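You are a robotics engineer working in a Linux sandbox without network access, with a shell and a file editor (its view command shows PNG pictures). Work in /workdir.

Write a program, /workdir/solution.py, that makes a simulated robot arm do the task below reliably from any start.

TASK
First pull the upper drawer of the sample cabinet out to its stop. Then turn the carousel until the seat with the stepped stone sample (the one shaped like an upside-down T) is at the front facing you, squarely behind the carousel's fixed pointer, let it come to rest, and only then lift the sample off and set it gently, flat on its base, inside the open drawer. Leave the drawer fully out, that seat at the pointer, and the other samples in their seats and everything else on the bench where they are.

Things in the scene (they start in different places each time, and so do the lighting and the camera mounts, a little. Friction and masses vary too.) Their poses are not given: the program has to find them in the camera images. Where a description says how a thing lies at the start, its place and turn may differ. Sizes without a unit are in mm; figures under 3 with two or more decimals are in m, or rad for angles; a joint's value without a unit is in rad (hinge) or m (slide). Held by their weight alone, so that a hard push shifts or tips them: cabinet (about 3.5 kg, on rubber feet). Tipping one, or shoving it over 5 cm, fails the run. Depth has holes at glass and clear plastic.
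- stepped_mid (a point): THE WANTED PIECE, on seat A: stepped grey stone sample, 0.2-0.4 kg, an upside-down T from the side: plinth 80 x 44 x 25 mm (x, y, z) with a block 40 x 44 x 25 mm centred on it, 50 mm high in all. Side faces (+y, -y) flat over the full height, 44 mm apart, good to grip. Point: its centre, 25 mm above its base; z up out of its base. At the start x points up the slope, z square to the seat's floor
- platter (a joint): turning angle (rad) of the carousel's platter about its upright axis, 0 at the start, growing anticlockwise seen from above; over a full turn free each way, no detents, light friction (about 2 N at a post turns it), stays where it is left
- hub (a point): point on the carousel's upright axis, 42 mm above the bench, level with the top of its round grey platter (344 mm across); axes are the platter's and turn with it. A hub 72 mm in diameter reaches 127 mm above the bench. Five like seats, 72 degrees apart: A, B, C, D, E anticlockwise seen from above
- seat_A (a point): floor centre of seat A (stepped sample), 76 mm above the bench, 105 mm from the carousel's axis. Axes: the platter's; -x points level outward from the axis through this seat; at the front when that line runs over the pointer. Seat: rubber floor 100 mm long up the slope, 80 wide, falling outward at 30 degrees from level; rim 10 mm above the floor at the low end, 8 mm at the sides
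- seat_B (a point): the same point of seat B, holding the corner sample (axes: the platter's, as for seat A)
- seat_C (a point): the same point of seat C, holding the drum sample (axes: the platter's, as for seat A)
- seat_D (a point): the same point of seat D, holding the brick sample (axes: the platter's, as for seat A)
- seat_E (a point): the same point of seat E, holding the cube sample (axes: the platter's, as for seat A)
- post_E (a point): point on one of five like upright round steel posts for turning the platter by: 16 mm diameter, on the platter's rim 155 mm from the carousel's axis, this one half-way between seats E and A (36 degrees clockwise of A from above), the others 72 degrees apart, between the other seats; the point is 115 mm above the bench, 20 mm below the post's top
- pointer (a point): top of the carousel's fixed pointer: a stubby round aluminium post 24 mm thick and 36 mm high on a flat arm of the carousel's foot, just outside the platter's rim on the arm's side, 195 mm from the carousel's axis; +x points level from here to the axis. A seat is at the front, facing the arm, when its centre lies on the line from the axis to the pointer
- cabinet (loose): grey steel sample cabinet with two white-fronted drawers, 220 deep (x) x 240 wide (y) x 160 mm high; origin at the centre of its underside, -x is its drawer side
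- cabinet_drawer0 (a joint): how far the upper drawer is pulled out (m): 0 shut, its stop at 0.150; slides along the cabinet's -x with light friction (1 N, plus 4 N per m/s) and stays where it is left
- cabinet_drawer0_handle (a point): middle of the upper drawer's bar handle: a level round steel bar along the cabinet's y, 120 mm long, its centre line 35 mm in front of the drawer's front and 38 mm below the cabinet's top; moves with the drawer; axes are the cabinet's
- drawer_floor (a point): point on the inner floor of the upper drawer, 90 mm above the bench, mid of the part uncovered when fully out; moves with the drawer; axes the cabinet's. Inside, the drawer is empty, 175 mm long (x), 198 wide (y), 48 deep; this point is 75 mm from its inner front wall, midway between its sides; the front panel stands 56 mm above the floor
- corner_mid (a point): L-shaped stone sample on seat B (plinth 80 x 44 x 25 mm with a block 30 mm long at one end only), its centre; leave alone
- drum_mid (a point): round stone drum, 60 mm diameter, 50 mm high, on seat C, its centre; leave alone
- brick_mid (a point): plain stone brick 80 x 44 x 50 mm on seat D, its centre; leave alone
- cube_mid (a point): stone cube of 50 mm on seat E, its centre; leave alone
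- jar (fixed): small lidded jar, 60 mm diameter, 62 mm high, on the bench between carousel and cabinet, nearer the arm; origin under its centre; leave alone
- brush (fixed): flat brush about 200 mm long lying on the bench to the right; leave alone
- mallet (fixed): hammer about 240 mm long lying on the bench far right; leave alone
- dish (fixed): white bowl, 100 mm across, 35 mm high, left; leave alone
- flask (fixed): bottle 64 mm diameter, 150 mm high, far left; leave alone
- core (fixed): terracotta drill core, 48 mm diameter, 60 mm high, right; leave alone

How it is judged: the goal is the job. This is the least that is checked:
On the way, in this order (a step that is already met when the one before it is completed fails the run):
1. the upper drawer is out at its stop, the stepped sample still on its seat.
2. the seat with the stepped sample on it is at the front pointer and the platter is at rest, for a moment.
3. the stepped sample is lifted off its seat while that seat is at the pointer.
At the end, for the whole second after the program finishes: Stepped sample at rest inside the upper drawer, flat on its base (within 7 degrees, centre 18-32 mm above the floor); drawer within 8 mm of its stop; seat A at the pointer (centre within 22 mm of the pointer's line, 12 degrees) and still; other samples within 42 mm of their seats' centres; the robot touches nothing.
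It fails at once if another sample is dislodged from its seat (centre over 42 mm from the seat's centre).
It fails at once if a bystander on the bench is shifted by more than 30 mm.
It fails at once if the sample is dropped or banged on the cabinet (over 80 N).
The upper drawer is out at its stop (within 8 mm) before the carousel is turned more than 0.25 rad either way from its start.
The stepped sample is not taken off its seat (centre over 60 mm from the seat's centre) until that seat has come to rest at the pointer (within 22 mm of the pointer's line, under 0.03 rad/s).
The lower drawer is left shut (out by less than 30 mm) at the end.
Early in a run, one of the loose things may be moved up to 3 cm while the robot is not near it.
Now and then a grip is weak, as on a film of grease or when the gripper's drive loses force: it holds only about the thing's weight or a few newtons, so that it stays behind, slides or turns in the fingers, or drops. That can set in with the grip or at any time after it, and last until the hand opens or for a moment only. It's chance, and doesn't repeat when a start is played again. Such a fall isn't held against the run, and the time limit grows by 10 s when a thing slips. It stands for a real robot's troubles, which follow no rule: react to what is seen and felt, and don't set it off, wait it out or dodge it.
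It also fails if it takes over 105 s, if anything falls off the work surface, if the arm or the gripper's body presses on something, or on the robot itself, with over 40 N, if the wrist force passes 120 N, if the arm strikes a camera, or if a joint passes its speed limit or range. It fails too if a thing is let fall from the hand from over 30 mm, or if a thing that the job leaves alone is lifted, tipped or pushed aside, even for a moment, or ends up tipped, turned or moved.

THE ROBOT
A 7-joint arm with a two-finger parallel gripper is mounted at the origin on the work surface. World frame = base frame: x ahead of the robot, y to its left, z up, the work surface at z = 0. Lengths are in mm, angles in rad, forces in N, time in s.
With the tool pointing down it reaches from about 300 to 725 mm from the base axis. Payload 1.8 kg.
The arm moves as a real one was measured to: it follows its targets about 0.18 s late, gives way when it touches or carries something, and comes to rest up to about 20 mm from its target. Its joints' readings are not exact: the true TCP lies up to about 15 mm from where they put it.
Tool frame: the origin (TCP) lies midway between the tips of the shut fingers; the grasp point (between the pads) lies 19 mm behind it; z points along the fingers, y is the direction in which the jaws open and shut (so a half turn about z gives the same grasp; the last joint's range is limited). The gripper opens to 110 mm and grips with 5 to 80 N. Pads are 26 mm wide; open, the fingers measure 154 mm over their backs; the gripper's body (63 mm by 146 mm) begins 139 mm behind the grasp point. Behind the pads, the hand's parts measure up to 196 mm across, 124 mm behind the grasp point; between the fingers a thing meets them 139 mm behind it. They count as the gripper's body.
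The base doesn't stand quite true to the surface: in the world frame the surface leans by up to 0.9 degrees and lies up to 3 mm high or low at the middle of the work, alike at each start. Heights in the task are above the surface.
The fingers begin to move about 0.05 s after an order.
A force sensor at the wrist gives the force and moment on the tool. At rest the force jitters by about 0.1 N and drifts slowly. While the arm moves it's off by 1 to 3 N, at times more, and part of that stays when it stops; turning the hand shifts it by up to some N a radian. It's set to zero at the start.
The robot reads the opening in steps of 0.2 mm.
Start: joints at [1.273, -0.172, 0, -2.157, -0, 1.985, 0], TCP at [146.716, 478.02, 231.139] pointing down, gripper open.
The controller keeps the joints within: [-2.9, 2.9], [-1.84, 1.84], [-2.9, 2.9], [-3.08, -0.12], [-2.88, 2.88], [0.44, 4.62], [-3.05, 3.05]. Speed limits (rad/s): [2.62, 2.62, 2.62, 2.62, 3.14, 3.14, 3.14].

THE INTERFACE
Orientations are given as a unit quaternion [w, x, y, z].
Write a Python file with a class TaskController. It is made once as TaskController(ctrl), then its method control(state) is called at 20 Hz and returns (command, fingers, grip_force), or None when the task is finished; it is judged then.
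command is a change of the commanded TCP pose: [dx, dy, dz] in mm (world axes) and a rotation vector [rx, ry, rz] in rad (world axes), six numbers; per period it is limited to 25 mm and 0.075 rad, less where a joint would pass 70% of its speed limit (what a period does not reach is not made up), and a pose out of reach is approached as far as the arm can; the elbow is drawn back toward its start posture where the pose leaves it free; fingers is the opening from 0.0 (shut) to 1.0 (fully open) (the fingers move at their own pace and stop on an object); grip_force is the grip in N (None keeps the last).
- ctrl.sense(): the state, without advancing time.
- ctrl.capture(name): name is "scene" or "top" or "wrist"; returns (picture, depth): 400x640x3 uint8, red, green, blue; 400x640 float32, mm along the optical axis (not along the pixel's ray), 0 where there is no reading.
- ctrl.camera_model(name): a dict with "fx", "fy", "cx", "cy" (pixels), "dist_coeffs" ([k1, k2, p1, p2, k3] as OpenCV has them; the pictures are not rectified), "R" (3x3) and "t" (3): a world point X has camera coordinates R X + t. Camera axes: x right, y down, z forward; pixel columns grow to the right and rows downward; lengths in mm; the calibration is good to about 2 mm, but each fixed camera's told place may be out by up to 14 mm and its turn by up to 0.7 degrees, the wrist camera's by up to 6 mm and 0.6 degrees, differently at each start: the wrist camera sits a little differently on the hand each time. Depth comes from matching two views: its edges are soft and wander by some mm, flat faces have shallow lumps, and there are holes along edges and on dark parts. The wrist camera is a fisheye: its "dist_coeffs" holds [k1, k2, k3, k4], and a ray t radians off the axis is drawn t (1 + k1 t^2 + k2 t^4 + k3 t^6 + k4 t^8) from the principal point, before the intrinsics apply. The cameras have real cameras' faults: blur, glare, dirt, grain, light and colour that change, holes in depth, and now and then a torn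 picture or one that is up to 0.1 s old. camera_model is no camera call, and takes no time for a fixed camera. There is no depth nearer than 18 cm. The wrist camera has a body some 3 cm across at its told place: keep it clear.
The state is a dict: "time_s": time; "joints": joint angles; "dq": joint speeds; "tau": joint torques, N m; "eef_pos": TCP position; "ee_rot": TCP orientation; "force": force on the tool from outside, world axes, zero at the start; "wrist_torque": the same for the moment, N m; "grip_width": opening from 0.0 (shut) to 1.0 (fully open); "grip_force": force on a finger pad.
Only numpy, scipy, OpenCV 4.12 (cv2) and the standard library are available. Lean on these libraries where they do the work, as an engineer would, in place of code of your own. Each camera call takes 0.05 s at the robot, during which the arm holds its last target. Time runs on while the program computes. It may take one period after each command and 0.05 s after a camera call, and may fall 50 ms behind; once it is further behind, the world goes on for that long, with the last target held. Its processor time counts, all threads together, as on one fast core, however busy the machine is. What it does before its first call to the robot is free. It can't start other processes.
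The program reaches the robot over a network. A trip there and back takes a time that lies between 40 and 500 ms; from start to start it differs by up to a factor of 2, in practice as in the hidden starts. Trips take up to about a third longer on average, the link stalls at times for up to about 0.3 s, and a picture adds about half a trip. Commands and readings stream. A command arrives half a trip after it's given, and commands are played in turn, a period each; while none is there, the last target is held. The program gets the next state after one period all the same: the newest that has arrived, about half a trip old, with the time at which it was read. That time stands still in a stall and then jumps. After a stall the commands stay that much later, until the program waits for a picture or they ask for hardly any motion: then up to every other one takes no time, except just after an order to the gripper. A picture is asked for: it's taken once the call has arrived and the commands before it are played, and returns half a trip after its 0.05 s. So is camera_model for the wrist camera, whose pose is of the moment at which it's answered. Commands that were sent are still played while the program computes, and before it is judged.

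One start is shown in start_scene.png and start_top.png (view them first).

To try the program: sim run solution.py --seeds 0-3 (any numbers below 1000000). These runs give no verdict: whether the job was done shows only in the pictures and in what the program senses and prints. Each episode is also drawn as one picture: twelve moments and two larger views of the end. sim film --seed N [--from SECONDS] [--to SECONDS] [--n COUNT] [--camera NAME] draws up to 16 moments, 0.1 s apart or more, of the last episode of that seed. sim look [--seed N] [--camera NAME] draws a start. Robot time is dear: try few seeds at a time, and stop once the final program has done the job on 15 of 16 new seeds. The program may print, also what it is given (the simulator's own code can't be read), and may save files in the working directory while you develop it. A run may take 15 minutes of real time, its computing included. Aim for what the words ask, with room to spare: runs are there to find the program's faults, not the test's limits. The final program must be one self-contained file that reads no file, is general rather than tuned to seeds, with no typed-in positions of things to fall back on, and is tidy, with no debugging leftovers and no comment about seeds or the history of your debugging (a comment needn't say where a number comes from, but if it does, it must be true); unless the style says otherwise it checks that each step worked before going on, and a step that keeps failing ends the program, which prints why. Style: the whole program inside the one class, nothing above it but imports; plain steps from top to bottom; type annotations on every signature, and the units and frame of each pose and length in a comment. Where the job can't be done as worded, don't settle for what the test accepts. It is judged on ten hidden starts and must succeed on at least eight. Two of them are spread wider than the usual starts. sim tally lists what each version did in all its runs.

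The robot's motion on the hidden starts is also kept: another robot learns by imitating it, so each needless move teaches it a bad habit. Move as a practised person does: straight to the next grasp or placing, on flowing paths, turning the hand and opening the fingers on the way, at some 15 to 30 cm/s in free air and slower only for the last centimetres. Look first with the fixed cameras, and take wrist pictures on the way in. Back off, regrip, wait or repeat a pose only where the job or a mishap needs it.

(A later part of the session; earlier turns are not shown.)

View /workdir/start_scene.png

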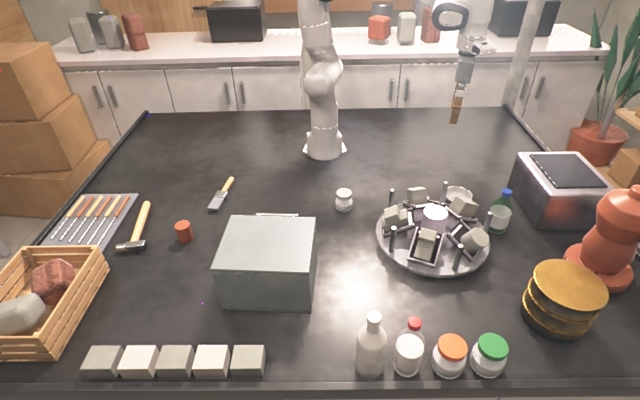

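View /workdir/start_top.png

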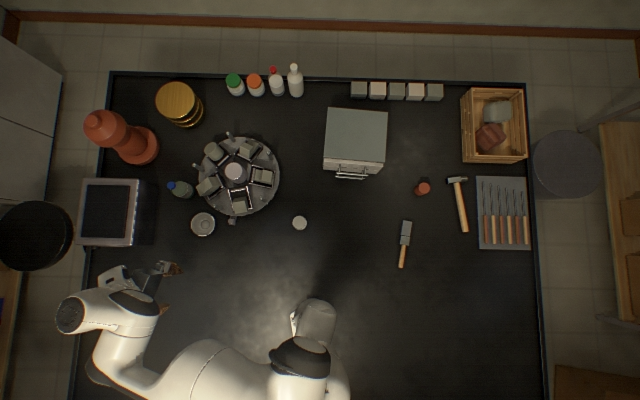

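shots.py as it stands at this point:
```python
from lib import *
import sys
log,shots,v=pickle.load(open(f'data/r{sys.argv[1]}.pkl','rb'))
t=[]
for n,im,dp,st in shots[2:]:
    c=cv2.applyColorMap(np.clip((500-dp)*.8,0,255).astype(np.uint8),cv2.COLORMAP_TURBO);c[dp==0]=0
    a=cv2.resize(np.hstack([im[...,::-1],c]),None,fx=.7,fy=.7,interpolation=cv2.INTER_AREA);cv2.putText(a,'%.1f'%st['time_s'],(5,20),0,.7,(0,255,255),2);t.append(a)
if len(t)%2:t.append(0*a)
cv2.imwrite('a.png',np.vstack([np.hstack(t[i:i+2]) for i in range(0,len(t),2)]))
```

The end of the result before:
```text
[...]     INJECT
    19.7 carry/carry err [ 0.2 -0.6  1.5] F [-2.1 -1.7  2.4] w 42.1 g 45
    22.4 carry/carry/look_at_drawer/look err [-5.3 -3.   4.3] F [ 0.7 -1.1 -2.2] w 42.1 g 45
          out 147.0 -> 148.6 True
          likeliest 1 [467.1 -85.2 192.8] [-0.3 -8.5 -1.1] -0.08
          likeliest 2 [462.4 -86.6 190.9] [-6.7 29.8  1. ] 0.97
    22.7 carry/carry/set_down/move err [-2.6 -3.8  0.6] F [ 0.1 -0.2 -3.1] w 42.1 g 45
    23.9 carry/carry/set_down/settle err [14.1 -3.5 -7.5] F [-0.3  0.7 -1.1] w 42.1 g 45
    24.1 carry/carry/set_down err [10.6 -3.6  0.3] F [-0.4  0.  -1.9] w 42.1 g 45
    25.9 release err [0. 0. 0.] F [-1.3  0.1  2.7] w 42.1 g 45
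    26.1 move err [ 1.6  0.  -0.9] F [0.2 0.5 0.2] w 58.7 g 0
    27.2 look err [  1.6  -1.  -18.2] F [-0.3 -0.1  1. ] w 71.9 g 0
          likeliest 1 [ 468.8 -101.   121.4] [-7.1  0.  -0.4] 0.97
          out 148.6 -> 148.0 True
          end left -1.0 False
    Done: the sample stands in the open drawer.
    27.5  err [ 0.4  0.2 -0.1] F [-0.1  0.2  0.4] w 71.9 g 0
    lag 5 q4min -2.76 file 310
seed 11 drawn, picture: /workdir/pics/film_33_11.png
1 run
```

```bash
cd /workdir; python3 shots.py 213; sim film --seed 10 --from 23 --to 31 --n 12
```

View /workdir/a.png

```text
picture: /workdir/pics/part_0_10.png
```

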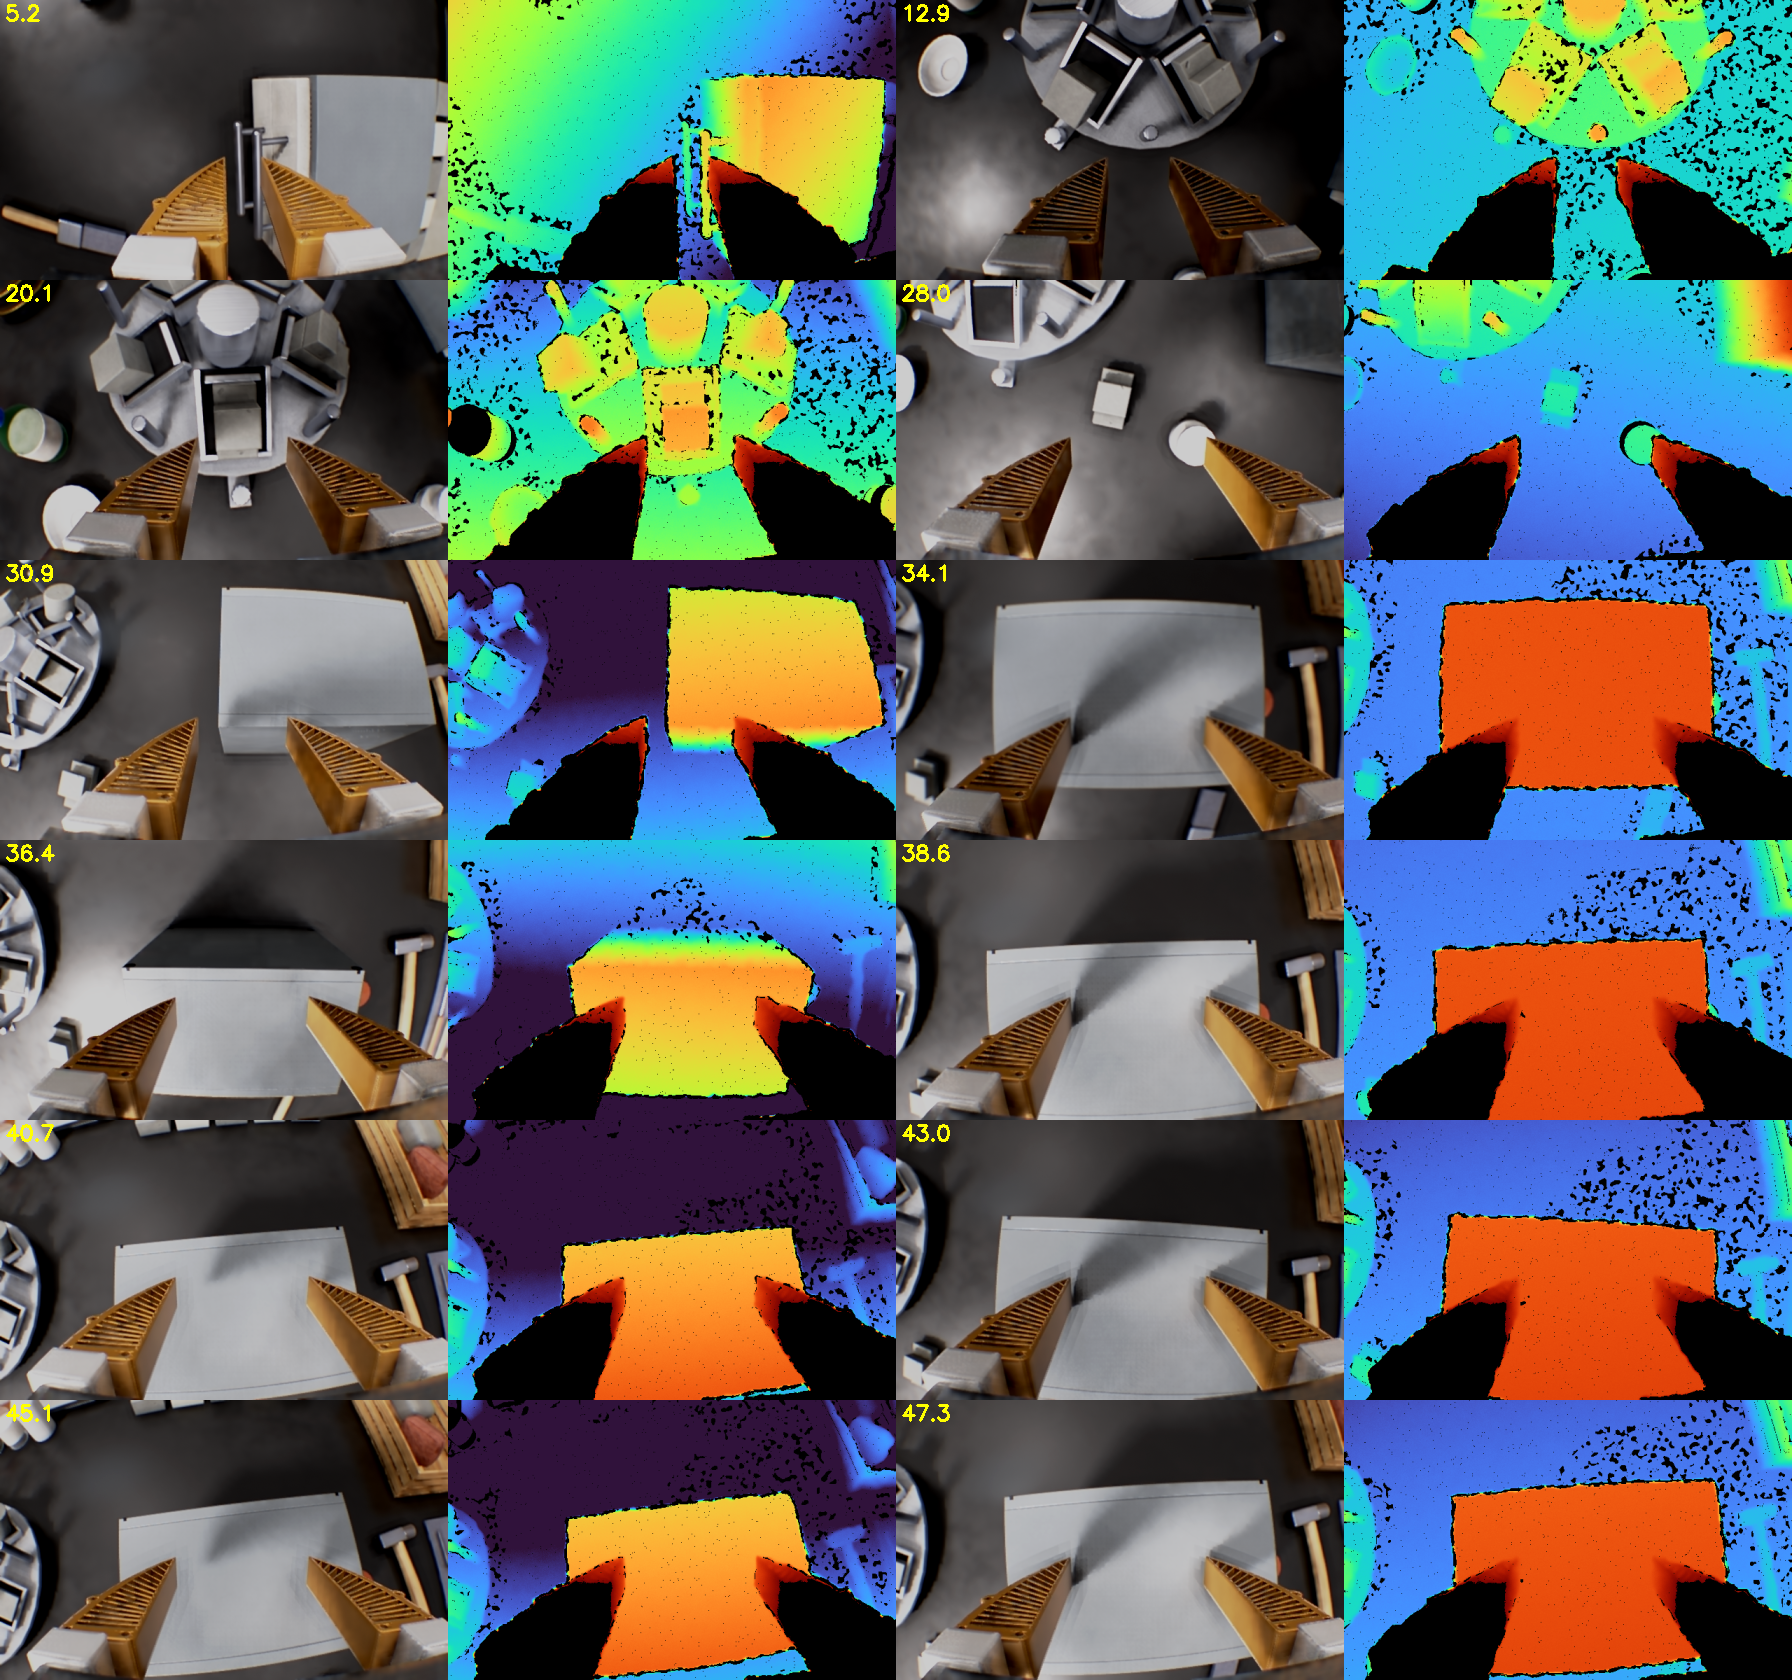

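View /workdir/pics/part_0_10.png

```bash
cd /workdir; cat solution.py
```

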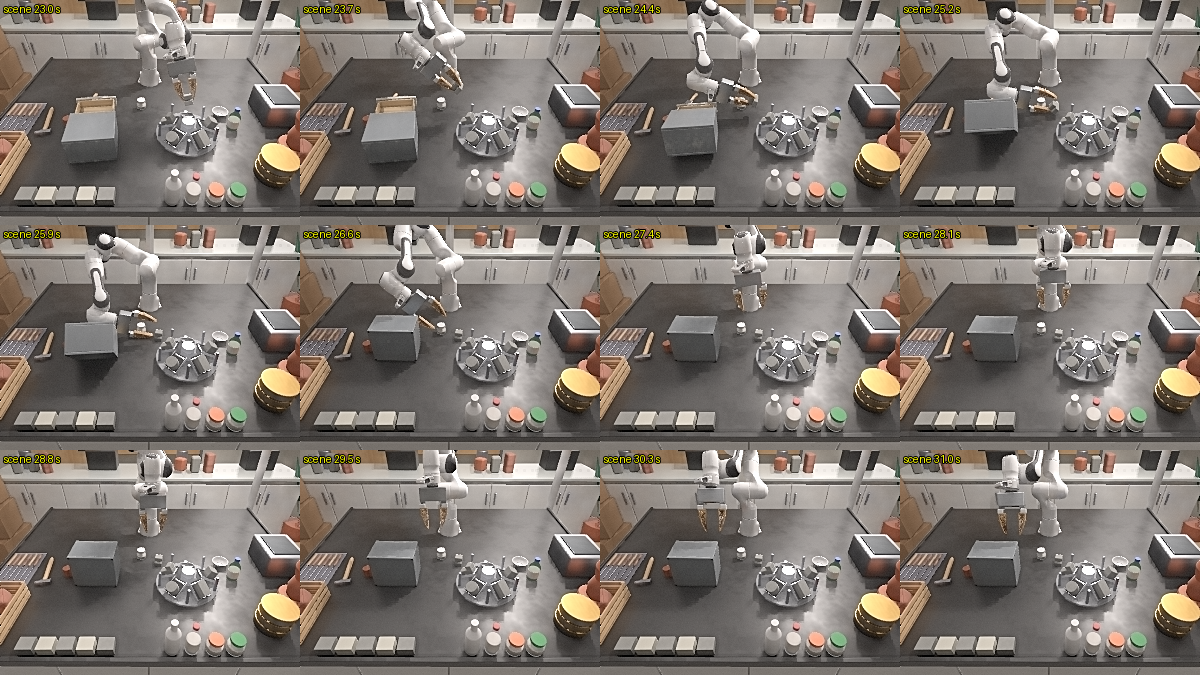

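```text
from collections.abc import Generator, Sequence
from typing import Any

import cv2
import numpy as np
from scipy import interpolate, ndimage, optimize, spatial
from scipy.spatial.transform import RigidTransform as Pose
from scipy.spatial.transform import Rotation, Slerp


class TaskController:
    """Opens the drawer, turns the stepped sample to the pointer and puts it in the drawer.

    Units are mm, rad, N and s. Poses and points are in the world (base) frame as the
    joints read it, unless a comment names one of these frames:
      tool      origin at the TCP, z along the fingers, y across the jaws, camera on +x
      cabinet   origin under its centre on the bench, z up, drawers towards -x
      carousel  origin on its axis on the bench, z up, seat A towards -x; turns with the platter
      sample    origin at its centre, z up out of its base, x along its plinth
    A step is a generator that yields one command per control period.
    """

    Command = tuple[np.ndarray, float, float]
    Steps = Generator[Command, None, Any]
    Shape = tuple[np.ndarray, np.ndarray]  # signed distance grid (mm), its low corner (mm, own frame)

    PERIOD = 0.05  # s
    TRIES = 3
    SPEED = 280.0  # mm/s in free air
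    ACCELERATION = 600.0  # mm/s^2
    TURN_RATE = 0.9  # rad/s of the hand
    FULL_OPENING = 110.0  # mm between the pads
    PAD_DEPTH = 19.0  # mm from the grasp point to the TCP, along tool z
    GRID = 2.5  # mm, cell of the distance grids
    UP = np.array([0.0, 0.0, 1.0])

    TRAVEL = 150.0  # mm of drawer travel, along cabinet -x
    HANDLE = np.array([-160.0, 0.0, 122.0])  # mm, cabinet frame, drawer shut
    DRAWER_FLOOR = np.array([-180.0, 0.0, 90.0])  # mm, cabinet frame, drawer out
    SEAT_PITCH = 2 * np.pi / 5  # rad between seats, and between posts
    POST_RADIUS = 155.0  # mm from the carousel's axis
    POINTER_RADIUS = 195.0  # mm from the carousel's axis
    # Floor centre of seat A in the carousel frame (mm); x runs up the slope.
    SEAT = Pose.from_components([-105.0, 0.0, 76.0], Rotation.from_euler("y", -np.pi / 6))
    # The sample lying near that seat's low rim, in the carousel frame (mm).
    SEATED = SEAT * Pose.from_translation([-5.0, 0.0, 25.0])

    def __init__(self, ctrl: Any) -> None:
        self.ctrl = ctrl
        self.build_shapes()
        self.state = ctrl.sense()
        self.goal = self.tcp()  # where the TCP should be
        self.sent = self.goal  # target that the arm holds: the goal plus the trim
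        self.trim = np.zeros(3)  # mm, world axes; makes up for the arm's friction and sag
        self.trail = [self.goal.translation] * 40  # mm, goals of the past periods
        self.lag = 4  # periods from a command to the first reading taken after it has arrived
        self.fresh = False  # whether this period brought a new reading
        self.velocity = np.zeros(3)  # mm/s of the TCP, world axes
        self.opening = self.FULL_OPENING  # mm, ordered
        self.squeeze = 20.0  # N, ordered
        self.bench = 0.0  # mm, world z of the bench under the hand
        self.cloud = np.empty((0, 3))  # mm, points of the latest depth picture
        self.cabinet = self.carousel = Pose.identity()  # as last seen; set by the survey
        self.front = 0.0  # rad, world yaw of the line from the pointer to the axis; set by the survey
        self.out = 0.0  # mm that the drawer is out
        self.steps = self.job()

    def control(self, state: dict[str, Any]) -> Command | None:
        elapsed = state["time_s"] - self.state["time_s"]
        self.fresh = elapsed > 0
        if self.fresh:
            self.velocity = (state["eef_pos"] - self.state["eef_pos"]) / elapsed
        self.state = state
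        try:
            return next(self.steps, None)
        except RuntimeError as reason:
            print(f"Giving up: {reason}")
            return None

    # ------------------------------------------------------------------ the job

    def job(self) -> Steps:
        self.survey()
        yield from self.open_drawer()
        yield from self.turn_carousel()
        yield from self.store_sample()
        # A falling sample can knock the drawer in or the platter round.
        if self.out < self.TRAVEL - 6.5:
            yield from self.open_drawer()
            yield from self.move_over(self.goal.translation)
        if self.platter_strayed():
            yield from self.turn_carousel()
        print("Done: the sample stands in the open drawer.")

    def survey(self) -> None:
        """Sets up the wrist camera, and finds the cabinet, the carousel and its pointer roughly from above."""
        self.calibrate_wrist()
        for _ in range(self.TRIES):
            self.look_from_top()
            if self.spot_cabinet() and self.spot_carousel() and self.spot_pointer():
                return
        raise RuntimeError("the top camera does not show the cabinet, the carousel and the pointer")

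    def open_drawer(self) -> Steps:
        """Takes the bar from above, one finger behind it, and pulls until the stop is felt."""
        for attempt in range(self.TRIES + 1):
            yield from self.move(self.backed(self.handle_grasp(), 85), leave=60 if attempt else 0,
                                 arrive=0 if attempt else 30, opening=29)
            yield from self.look_at_drawer(search=72)
            if self.out > self.TRAVEL - 3:
                return
            at_stop = False
            if (yield from self.reach(self.handle_grasp())):
                unloaded = self.state["force"]
                if (yield from self.grip(10, 25)):
                    at_stop = yield from self.pull_drawer(unloaded)
            yield from self.release(29)
            if at_stop:
                return
        raise RuntimeError("the drawer does not come out to its stop")

    def pull_drawer(self, unloaded: np.ndarray) -> Steps:
        """Pulls the held bar; tells whether the stop was met. `unloaded`: the free hand's force (N, world)."""
        outward = self.cabinet.rotation.apply([-1, 0, 0])
        shut = self.state["eef_pos"] - self.out * outward  # the TCP if the drawer were shut
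        beyond = Pose.from_translation((self.TRAVEL - self.out + 40) * outward) * self.goal
        for pose in self.path(beyond, speed=160, creep=36):
            yield self.command(pose, along=outward)
            if self.width() < 4:
                return False
            before, self.out = self.out, (self.state["eef_pos"] - shut) @ outward
            pull = (unloaded - self.state["force"]) @ outward  # N
            if pull > 14 or (pull > 5 and self.out > self.TRAVEL - 8 and self.out - before < 0.3):
                return self.out > self.TRAVEL - 8
        return False

    def turn_carousel(self) -> Steps:
        """Leads a post round the axis until seat A is seen at rest at the pointer; ends above that seat."""
        for _ in range(self.TRIES + 1):
            view = self.backed(self.post_grasp(self.plan_stroke()[0], outside=15), 80)
            yield from self.move(view, leave=80, arrive=25, opening=50)
            yield from self.look_at_carousel()
            start, turn = self.plan_stroke()
            if (yield from self.reach(self.post_grasp(start))):
                unloaded = self.state["force"]
                if (yield from self.grip(16, 20)):
                    yield from self.lead_post(start, turn, unloaded)
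            yield from self.release(50)
            if abs(self.turn_left()) > np.radians(15):
                continue

            left_at = self.turn_left()
            view = self.backed(self.sample_grasp(self.carousel * self.SEATED, axis=1), 85)
            yield from self.move(view, leave=75, arrive=20, opening=72)
            yield from self.look_at_carousel()
            if abs(self.turn_left() - left_at) > np.radians(4):  # not where it was left: it may be coasting
                yield from self.look_at_carousel()
            if abs(self.turn_left()) < np.radians(4.5):
                return
        raise RuntimeError("seat A does not come to rest at the pointer")

    def lead_post(self, start: float, turn: float, unloaded: np.ndarray) -> Steps:
        """Carries the held post from world yaw `start` through `turn` (rad), unless it jams or is lost."""
        slack = np.sign(turn) * 3 / self.POST_RADIUS  # rad; the post stops about 3 mm short of where it is led
        for done in self.progress(abs(turn) * self.POST_RADIUS, 150):
            yaw = start + done * (turn + slack)
            tangent = np.array([np.sin(yaw), -np.cos(yaw), 0.0])
            yield self.command(self.post_grasp(yaw), along=tangent)
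            if self.width() < 8 or np.linalg.norm(self.state["force"] - unloaded) > 25:
                break
        else:
            yield from self.settle(along=tangent)
        inward = self.carousel.translation - self.backed(self.tcp(), self.PAD_DEPTH).translation
        self.carousel = self.turned_to(self.yaw(self.carousel) + np.arctan2(inward[1], inward[0]) - start)

    def store_sample(self) -> Steps:
        """Moves the sample into the drawer, taking it up again from wherever a slip leaves it."""
        sample = yield from self.locate_sample(self.carousel * self.SEATED)
        for _ in range(self.TRIES + 2):
            grasp, size = self.clearest_grasp(sample)
            self.opening = size + 28
            if (grasp.inv() * self.goal).rotation.magnitude() > 0.25:
                yield from self.move(self.backed(grasp, 110), arrive=80)
                yield from self.look()
                sample = yield from self.locate_sample(sample)
                grasp, size = self.clearest_grasp(sample)
                self.opening = size + 28

            if (yield from self.reach(grasp)) and (yield from self.grip(size, 45)):
                sample = yield from self.carry(sample)
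            if self.holding():
                yield from self.release(size + 28)
                yield from self.move(self.backed(self.goal, 90))
            else:
                yield from self.move_over(sample.translation)

            yield from self.look()
            sample = yield from self.locate_sample(sample)
            if self.stored(sample):
                self.measure_drawer()
                return
        raise RuntimeError("the sample does not come to stand flat in the drawer")

    def carry(self, sample: Pose) -> Steps:
        """Takes the gripped `sample` to the drawer's floor; returns its pose when set down or lost."""
        held = self.tcp().inv() * sample  # the sample in the tool frame
        above = self.placing(held, 85)
        top = max(above.translation[2] + 20, self.goal.translation[2] + 40)
        via = [np.r_[pose.translation[:2], top] for pose in (self.goal, above)]
        for pose in self.path(above, via):
            yield self.command(pose, trimmed=False)
            if not self.holding():
                return self.tcp() * held

        yield from self.look_at_drawer(search=42)
        if not self.holding():
            return self.tcp() * held
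        held = self.find_in_hand(held)
        yield from self.set_down(held)
        return self.tcp() * held

    def set_down(self, held: Pose) -> Steps:
        """Lowers the sample (`held`: tool frame) until the drawer's floor bears it, or it is lost."""
        beyond = 25.0  # mm past the floor that the target may creep, as the arm gives way
        below = self.placing(held, -beyond)
        if (below.inv() * self.goal).rotation.magnitude() > 0.15:  # it has swung in the fingers: level it first
            yield from self.move(self.placing(held, 80))
            yield from self.settle()
        over = np.r_[below.translation[:2], max(self.goal.translation[2] - 30, below.translation[2] + beyond + 55)]
        hanging = self.state["force"][2]  # N
        for pose in self.path(below, [over], speed=160, creep=beyond + 9):
            yield self.command(pose)
            gap = self.state["eef_pos"][2] - below.translation[2] - beyond  # mm under the sample
            if self.state["force"][2] - hanging > (3.5 if gap < 5 else 9) or gap < -6 or not self.holding():
                return

    def stored(self, sample: Pose) -> bool:
        """Whether `sample` stands on its base on the drawer's floor."""
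        offset = self.cabinet.inv().apply(sample.translation) - self.DRAWER_FLOOR - 25 * self.UP  # cabinet axes
        return bool(np.all(abs(offset) < [65, 85, 7]) and sample.rotation.apply(self.UP)[2] > np.cos(0.09))

    # ------------------------------------------------------------------ grasps

    def tool_at(self, point: np.ndarray, yaw: float, lean: float) -> Pose:
        """TCP pose with the grasp point at `point`; the fingers point down, and by `lean` towards `yaw`."""
        rotation = Rotation.from_euler("ZYX", [yaw, -lean, np.pi])
        return self.backed(Pose.from_components(point, rotation), -self.PAD_DEPTH)

    @staticmethod
    def reachable_lean(point: np.ndarray, yaw: float, wanted: float) -> float:
        """The lean (rad) nearest to `wanted` that neither folds nor stretches the elbow fully, at or over `point`."""
        leans = np.linspace(-0.55, 0.55, 221)
        fingers = np.c_[np.outer(np.sin(leans), [np.cos(yaw), np.sin(yaw)]), -np.cos(leans)]
        cost = abs(leans - wanted)
        # The shoulder is 333 mm up the base axis; the wrist's centre lies 329 mm behind
        # the grasp point and 88 mm off the tool's axis.
        for back, up in ((0, 0), (90, 0), (0, 90)):
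            wrist = point + [0, 0, up - 333] - (329 + back) * fingers
            span = np.hypot(np.sum(wrist * fingers, 1), np.linalg.norm(np.cross(wrist, fingers), axis=1) - 88)
            cost += abs(span - np.clip(span, 300, 685))
        return leans[np.argmin(cost)]

    def handle_grasp(self) -> Pose:
        """TCP pose on the drawer's bar, with the jaws along the pull."""
        yaw = self.yaw(self.cabinet)
        lean = self.reachable_lean(self.cabinet.apply(self.HANDLE - [self.TRAVEL, 0, 0]), yaw, 0.26)
        # A shallow hold, a little to the outside, keeps the far finger's back off the drawer's front.
        facing = self.tool_at(self.cabinet.apply(self.HANDLE - [self.out + 2, 0, -6]), yaw, lean)
        return facing * self.upright([0, 0, 0], -np.pi / 2)

    def post_grasp(self, yaw: float, outside: float = 0.0) -> Pose:
        """TCP pose `outside` mm outward of the post that has the axis at world `yaw`; jaws along the rim."""
        point = self.turned_to(yaw).apply([-self.POST_RADIUS - outside, 0, 118])
        bearing = np.arctan2(self.carousel.translation[1], self.carousel.translation[0])
        nearest = self.turned_to(bearing).apply([-self.POST_RADIUS, 0, 118])
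        return self.tool_at(point, yaw, self.reachable_lean(nearest, bearing, 0.26))

    def plan_stroke(self) -> tuple[float, float]:
        """World yaw of the post whose arc stays nearest the front, and the turn to give it (rad)."""
        turn = float(np.clip(self.turn_left(), -2.3, 2.3))
< truncated lines 281-608 >
...2(blob[:, :2]))
            yaw = np.arctan2(-centre[1], -centre[0])
            if 8 < radius < 16 and abs(np.hypot(*centre) - self.POINTER_RADIUS) < 5 and np.cos(yaw - self.front) > 0.5:
                self.front = yaw
                return

    def locate_sample(self, guess: Pose) -> Steps:
        """Returns the free sample's pose: near `guess`, or else wherever the wrist camera finds it."""
        for attempt in range(self.TRIES):
            if attempt:
                yield from self.move_over(guess.translation - 70 * (attempt - 1) * self.goal.rotation.apply([1, 0, 0]))
                yield from self.look()
            seen = self.cloud[self.tcp().inv().apply(self.cloud)[:, 2] > 15]  # all but the fingers
            sample = self.fit(self.sample_shape, guess, seen[guess.inv().apply(seen)[:, 2] > -12], free=True)[0]
            score = self.likeliest([sample])[1]
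            if score > 0.85:
                return sample

            # Try the sample every way up on each heap that is neither the carousel nor the cabinet.
            for shape, pose in ((self.emptied_carousel_shape, self.carousel), (self.open_cabinet_shape, self.cabinet)):
                seen = seen[self.distance(shape, self.fit(shape, pose, seen)[0].inv().apply(seen)) > 6]
            near = np.hypot(*(seen - guess.translation)[:, :2].T) < 260
            for heap in self.clusters(seen[near & (seen[:, 2] > self.bench + 18)], 150)[:4]:
                centre, _, degrees = cv2.minAreaRect(np.float32(heap[:, :2]))
                middle = self.upright([*centre, np.percentile(heap[:, 2], 90) - 25], np.radians(degrees))
                options = [self.fit(self.sample_shape, middle * Pose.from_rotation(turn), self.thinned(heap, 300),
                                    free=True)[0] for turn in self.sample_turns]
                sample, score = self.likeliest([sample, *options])
                if score > 0.85:
                    break
            if score > 0.6:
                return sample
        raise RuntimeError("the stepped sample is nowhere to be seen")

    def find_in_hand(self, held: Pose) -> Pose:
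        """The gripped sample's pose in the tool frame, given `held`, the one it was taken with."""
        x, y, z = self.tcp().inv().apply(self.cloud).T
        between = self.cloud[(abs(x) < 65) & (abs(y) < self.width() / 2 - 2) & (z < 45)]
        options = []
        for turn in (0, -0.5, 0.5, -1, 1):  # rad that it may have swung about the jaws' axis
            for slid in (0, 18):  # mm towards the tips
                moved = Pose.from_components(held.translation + [0, 0, slid],
                                             Rotation.from_euler("y", turn) * held.rotation)
                options.append(self.fit(self.sample_shape, self.tcp() * moved, between, free=True)[0])
                sample, score = self.likeliest(options)
                if score > 0.85:
                    return self.tcp().inv() * sample
        return self.tcp().inv() * sample if score > 0.5 else held

    def likeliest(self, samples: list[Pose]) -> tuple[Pose, float]:
        """The sample pose that best matches the wrist cloud, and its score of at most 1.

        Sight lines into the sample count for it if they end on its surface, against it if they pass through.
        """
        camera = (self.tcp() * self.mount).translation
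        ranges = np.linalg.norm(self.cloud - camera, axis=1)
        sights = spatial.KDTree((self.cloud - camera) / ranges[:, None], balanced_tree=False)
        scores = []
        for sample in samples:
            inner = sample.apply(self.sample_lining) - camera
            reach = np.linalg.norm(inner, axis=1)
            miss, index = sights.query(inner / reach[:, None])
            on = abs(self.distance(self.sample_shape, sample.inv().apply(self.cloud[index]))) < 3
            votes = (on - 2.0 * (ranges[index] > reach + 3))[miss < 0.005]
            scores.append(votes.sum() / max(len(votes), 0.5 * len(inner)))
        return samples[np.argmax(scores)], max(scores)

    def fit(self, shape: Shape, guess: Pose, cloud: np.ndarray, search: float = 0.0,
            free: bool = False) -> tuple[Pose, float]:
        """Fits `shape` to `cloud` within `search` mm of `guess`, keeping it upright unless `free`.

        Returns its pose and the share of the points near it that lie on it.
        """
        raised = cloud[cloud[:, 2] > self.bench + 12]
        points = (raised - guess.translation) @ guess.rotation.as_matrix()  # mm, frame of the guess
        shift = np.zeros(3)
        if search:
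            points = self.thinned(points, 8000)
            probes = self.thinned(points[self.distance(shape, points) < search], 400)
            steps = np.arange(-search, search + 1, 6)
            shifts = np.stack(np.meshgrid(steps, steps, self.bench - guess.translation[2]), -1).reshape(-1, 3)
            shift = shifts[np.argmin(self.misfit(shape, probes - shifts[:, None]))]
        points = self.thinned(points[self.distance(shape, points - shift) < 10], 1500)
        if len(points) < 100:
            return guess, 0.0

        def correction(values: np.ndarray) -> Pose:
            return Pose.from_components(values[:3], Rotation.from_rotvec(
                values[3:] / 100 if free else values[3] / 100 * self.UP))

        def gaps(values: np.ndarray) -> np.ndarray:
            return self.distance(shape, correction(values).apply(points, inverse=True))

        result = optimize.least_squares(gaps, np.r_[shift, np.zeros(3 if free else 1)],
                                        loss="cauchy", f_scale=2.0, ftol=1e-4, max_nfev=25)
        return guess * correction(result.x), float(np.mean(abs(result.fun) < 3))

    @staticmethod
    def pixel_rays(model: dict[str, Any], step: int = 1) -> np.ndarray:
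        """Ray of every `step`-th pixel, in the camera frame, scaled to unit depth."""
        pixels = np.stack(np.meshgrid(np.arange(0.0, 640, step), np.arange(0.0, 400, step)), -1)
        matrix = np.array([[model["fx"], 0, model["cx"]], [0, model["fy"], model["cy"]], [0, 0, 1]])
        lens = np.array(model["dist_coeffs"], float)
        undistort = cv2.fisheye.undistortPoints if len(lens) == 4 else cv2.undistortPoints
        flat = undistort(pixels.reshape(-1, 1, 2), matrix, lens).reshape(pixels.shape)
        return np.dstack([flat, np.ones(pixels.shape[:2])])

    @staticmethod
    def camera_pose(model: dict[str, Any]) -> Pose:
        """The camera's told pose in the world."""
        return Pose.from_components(model["t"], Rotation.from_matrix(model["R"])).inv()

    def bench_plane(self, points: np.ndarray) -> np.ndarray:
        """(a, b, c) of the bench z = a x + b y + c (mm, world) among `points`."""
        low = self.thinned(points[abs(points[:, 2]) < 35], 3000)
        plane = np.array([0, 0, self.bench])
        if len(low) > 300:
            plane[2] = np.median(low[:, 2])
            terms = np.c_[low[:, :2], np.ones(len(low))]
            for band in (15, 8, 5, 3):
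                near = abs(terms @ plane - low[:, 2]) < band
                plane = np.linalg.lstsq(terms[near], low[near, 2])[0]
        return plane

    @staticmethod
    def plan_view(points: np.ndarray) -> np.ndarray:
        """Mask of the 4 mm cells that hold `points`; rows from world x = 200 mm, columns from y = -650 mm."""
        counts = np.histogram2d(*points[:, :2].T, bins=(200, 325), range=((200, 1000), (-650, 650)))[0]
        return cv2.morphologyEx(np.uint8(counts > 0), cv2.MORPH_CLOSE, np.ones((3, 3)))

    @staticmethod
    def plan_place(cells: np.ndarray) -> np.ndarray:
        """World x, y (mm) of plan view cells given as (row, column)."""
        return 4.0 * cells + [202, -648]

    @staticmethod
    def clusters(points: np.ndarray, least: int) -> list[np.ndarray]:
        """Groups of at least `least` points that hang together seen from above, largest first."""
        if not len(points):
            return []
        cells = tuple(((points[:, :2] - points[:, :2].min(0)) // 5).astype(int).T)
        taken = np.zeros([index.max() + 1 for index in cells], bool)
        taken[cells] = True
        labels = ndimage.label(taken, np.ones((3, 3)))[0][cells]
        return sorted((points[labels == label] for label in np.flatnonzero(np.bincount(labels) >= least)),
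                      key=len, reverse=True)

    @staticmethod
    def thinned(points: np.ndarray, count: int) -> np.ndarray:
        """At most `count` of the points."""
        return points[np.random.default_rng(0).choice(len(points), min(count, len(points)), replace=False)]

    # ------------------------------------------------------------------ shapes

    def build_shapes(self) -> None:
        """Tabulates the signed distance to each thing; all sizes are mm in that thing's own frame."""

        def grid(low: Sequence[float], high: Sequence[float]) -> np.ndarray:
            axes = [np.arange(a, b + 1, self.GRID) for a, b in zip(low, high)]
            return np.stack(np.meshgrid(*axes, indexing="ij"), -1)

        def solid(excess: np.ndarray) -> np.ndarray:
            return np.linalg.norm(np.maximum(excess, 0), axis=-1) + np.minimum(excess.max(-1), 0)

        def box(at: np.ndarray, centre: Sequence[float], size: Sequence[float]) -> np.ndarray:
            return solid(abs(at - centre) - np.divide(size, 2))

        def rod(at: np.ndarray, centre: Sequence[float], diameter: float, length: float, axis: int = 2) -> np.ndarray:
            radial = np.linalg.norm(np.delete(at - centre, axis, -1), axis=-1)
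            return solid(np.stack([radial - diameter / 2, abs(at - centre)[..., axis] - length / 2], -1))

        def within(frame: Pose, at: np.ndarray) -> np.ndarray:
            return (at - frame.translation) @ frame.rotation.as_matrix()

        def stepped(at: np.ndarray) -> np.ndarray:
            return np.minimum(box(at, [0, 0, -12.5], [80, 44, 25]), box(at, [0, 0, 0], [40, 44, 50]))

        def drawer(at: np.ndarray) -> np.ndarray:
            tray = np.maximum(box(at, [-17, 0, 112], [187, 209, 52]), -box(at, [-17, 0, 140], [175, 198, 100]))
            return np.min([tray, box(at, [-117.5, 0, 115], [15, 230, 63]), rod(at, self.HANDLE, 11, 120, axis=1),
                           *(rod(at, [-142, y, 122], 8, 35, axis=0) for y in (-50, 50))], axis=0)

        at = grid([-70, -50, -55], [70, 50, 55])
        self.sample_shape = stepped(at), at[0, 0, 0]
        self.sample_lining = self.thinned(at[abs(stepped(at) + 4) < 1.5], 500)  # points just under its surface
        self.sample_corners = np.array([[side * x, y, z] for x, z in ((40, -25), (40, 0), (20, 25))
                                        for side in (-1, 1) for y in (-22, 22)], float)
        # Its twelve distinct quarter-turn attitudes.
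        self.sample_turns = [Rotation.from_euler("zxy", [spin, *tip], degrees=True) for spin in (0, 90)
                             for tip in ((0, 0), (90, 0), (180, 0), (270, 0), (0, 90), (0, 270))]

        at = grid([-340, -145, 0], [130, 145, 185])
        body = np.minimum(box(at, [0, 0, 80], [220, 240, 160]), drawer(at + [0, 0, 70]))  # with the lower drawer
        self.drawer_shape = drawer(at), at[0, 0, 0]
        self.shut_cabinet_shape = np.minimum(body, self.drawer_shape[0]), at[0, 0, 0]
        self.open_cabinet_shape = np.minimum(body, drawer(at + [self.TRAVEL, 0, 0])), at[0, 0, 0]

        at = grid([-195, -195, 20], [195, 195, 160])
        carousel = np.minimum(rod(at, [0, 0, 36], 344, 12), rod(at, [0, 0, 82], 72, 90))
        seats = []  # the grid in the frames of seats A to E
        for yaw in self.SEAT_PITCH * np.arange(5):
            seat = within(self.upright([0, 0, 0], yaw) * self.SEAT, at)
            tray = np.maximum(box(seat, [-2, 0, 1], [105, 90, 14]), -box(seat, [10, 0, 20], [120, 80, 40]))
            post = self.upright([0, 0, 0], yaw + self.SEAT_PITCH / 2).apply([-self.POST_RADIUS, 0, 85])
            carousel = np.min([carousel, tray, rod(at, post, 16, 100)], axis=0)
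            seats.append(seat)
        carousel = np.min([carousel, box(seats[1], [-5, 0, 12.5], [80, 44, 25]),
                           box(seats[1], [20, 0, 25], [30, 44, 50]), rod(seats[2], [-15, 0, 25], 60, 50),
                           box(seats[3], [-5, 0, 25], [80, 44, 50]), box(seats[4], [-20, 0, 25], [50, 50, 50])], axis=0)
        self.emptied_carousel_shape = carousel, at[0, 0, 0]
        self.carousel_shape = np.minimum(carousel, stepped(within(self.SEATED, at))), at[0, 0, 0]

    def distance(self, shape: Shape, points: np.ndarray) -> np.ndarray:
        """Signed distance (mm) to `shape` of `points` in its frame."""
        values, low = shape
        cells = (points - low) / self.GRID
        inside = np.clip(cells, 0, np.array(values.shape) - 1)
        return (ndimage.map_coordinates(values, np.moveaxis(inside, -1, 0), order=1)
                + self.GRID * np.linalg.norm(cells - inside, axis=-1))

    def misfit(self, shape: Shape, points: np.ndarray) -> np.ndarray:
        """Summed gap (mm) between `shape` and `points` in its frame; a stray point counts as 10 mm."""
        return np.minimum(abs(self.distance(shape, points)), 10).sum(-1)

    # ------------------------------------------------------------------ frames and readings

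    def tcp(self) -> Pose:
        """The TCP's pose as last read."""
        return Pose.from_components(self.state["eef_pos"], Rotation.from_quat(self.state["ee_rot"], scalar_first=True))

    def heading_for(self) -> np.ndarray:
        """Where (mm) the TCP would end up if its target stood still: the arm runs a little behind it."""
        return self.state["eef_pos"] + 0.15 * self.velocity

    def width(self) -> float:
        """The opening (mm) as last read."""
        return self.state["grip_width"] * self.FULL_OPENING

    def holding(self) -> bool:
        """Whether the fingers are ordered shut and something as thick as the sample keeps them apart."""
        return self.opening == 0 and self.width() > 30

    def turned_to(self, yaw: float) -> Pose:
        """The carousel's pose if its platter stood at world `yaw` (rad)."""
        return self.upright(self.carousel.translation, yaw)

    def turn_left(self) -> float:
        """Shortest turn (rad, anticlockwise from above) that brings seat A to the pointer."""
        return (self.front - self.yaw(self.carousel) + np.pi) % (2 * np.pi) - np.pi

    @staticmethod
    def upright(place: Sequence[float], yaw: float) -> Pose:
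        """Pose at `place` (mm), turned by `yaw` (rad) about z."""
        return Pose.from_components(place, Rotation.from_euler("z", yaw))

    @staticmethod
    def yaw(pose: Pose) -> float:
        """World heading (rad) of the pose's x axis."""
        x, y, _ = pose.rotation.apply([1, 0, 0])
        return np.arctan2(y, x)

    @staticmethod
    def backed(pose: Pose, way: float) -> Pose:
        """A TCP pose drawn back by `way` mm along the fingers."""
        return pose * Pose.from_translation([0, 0, -way])
```

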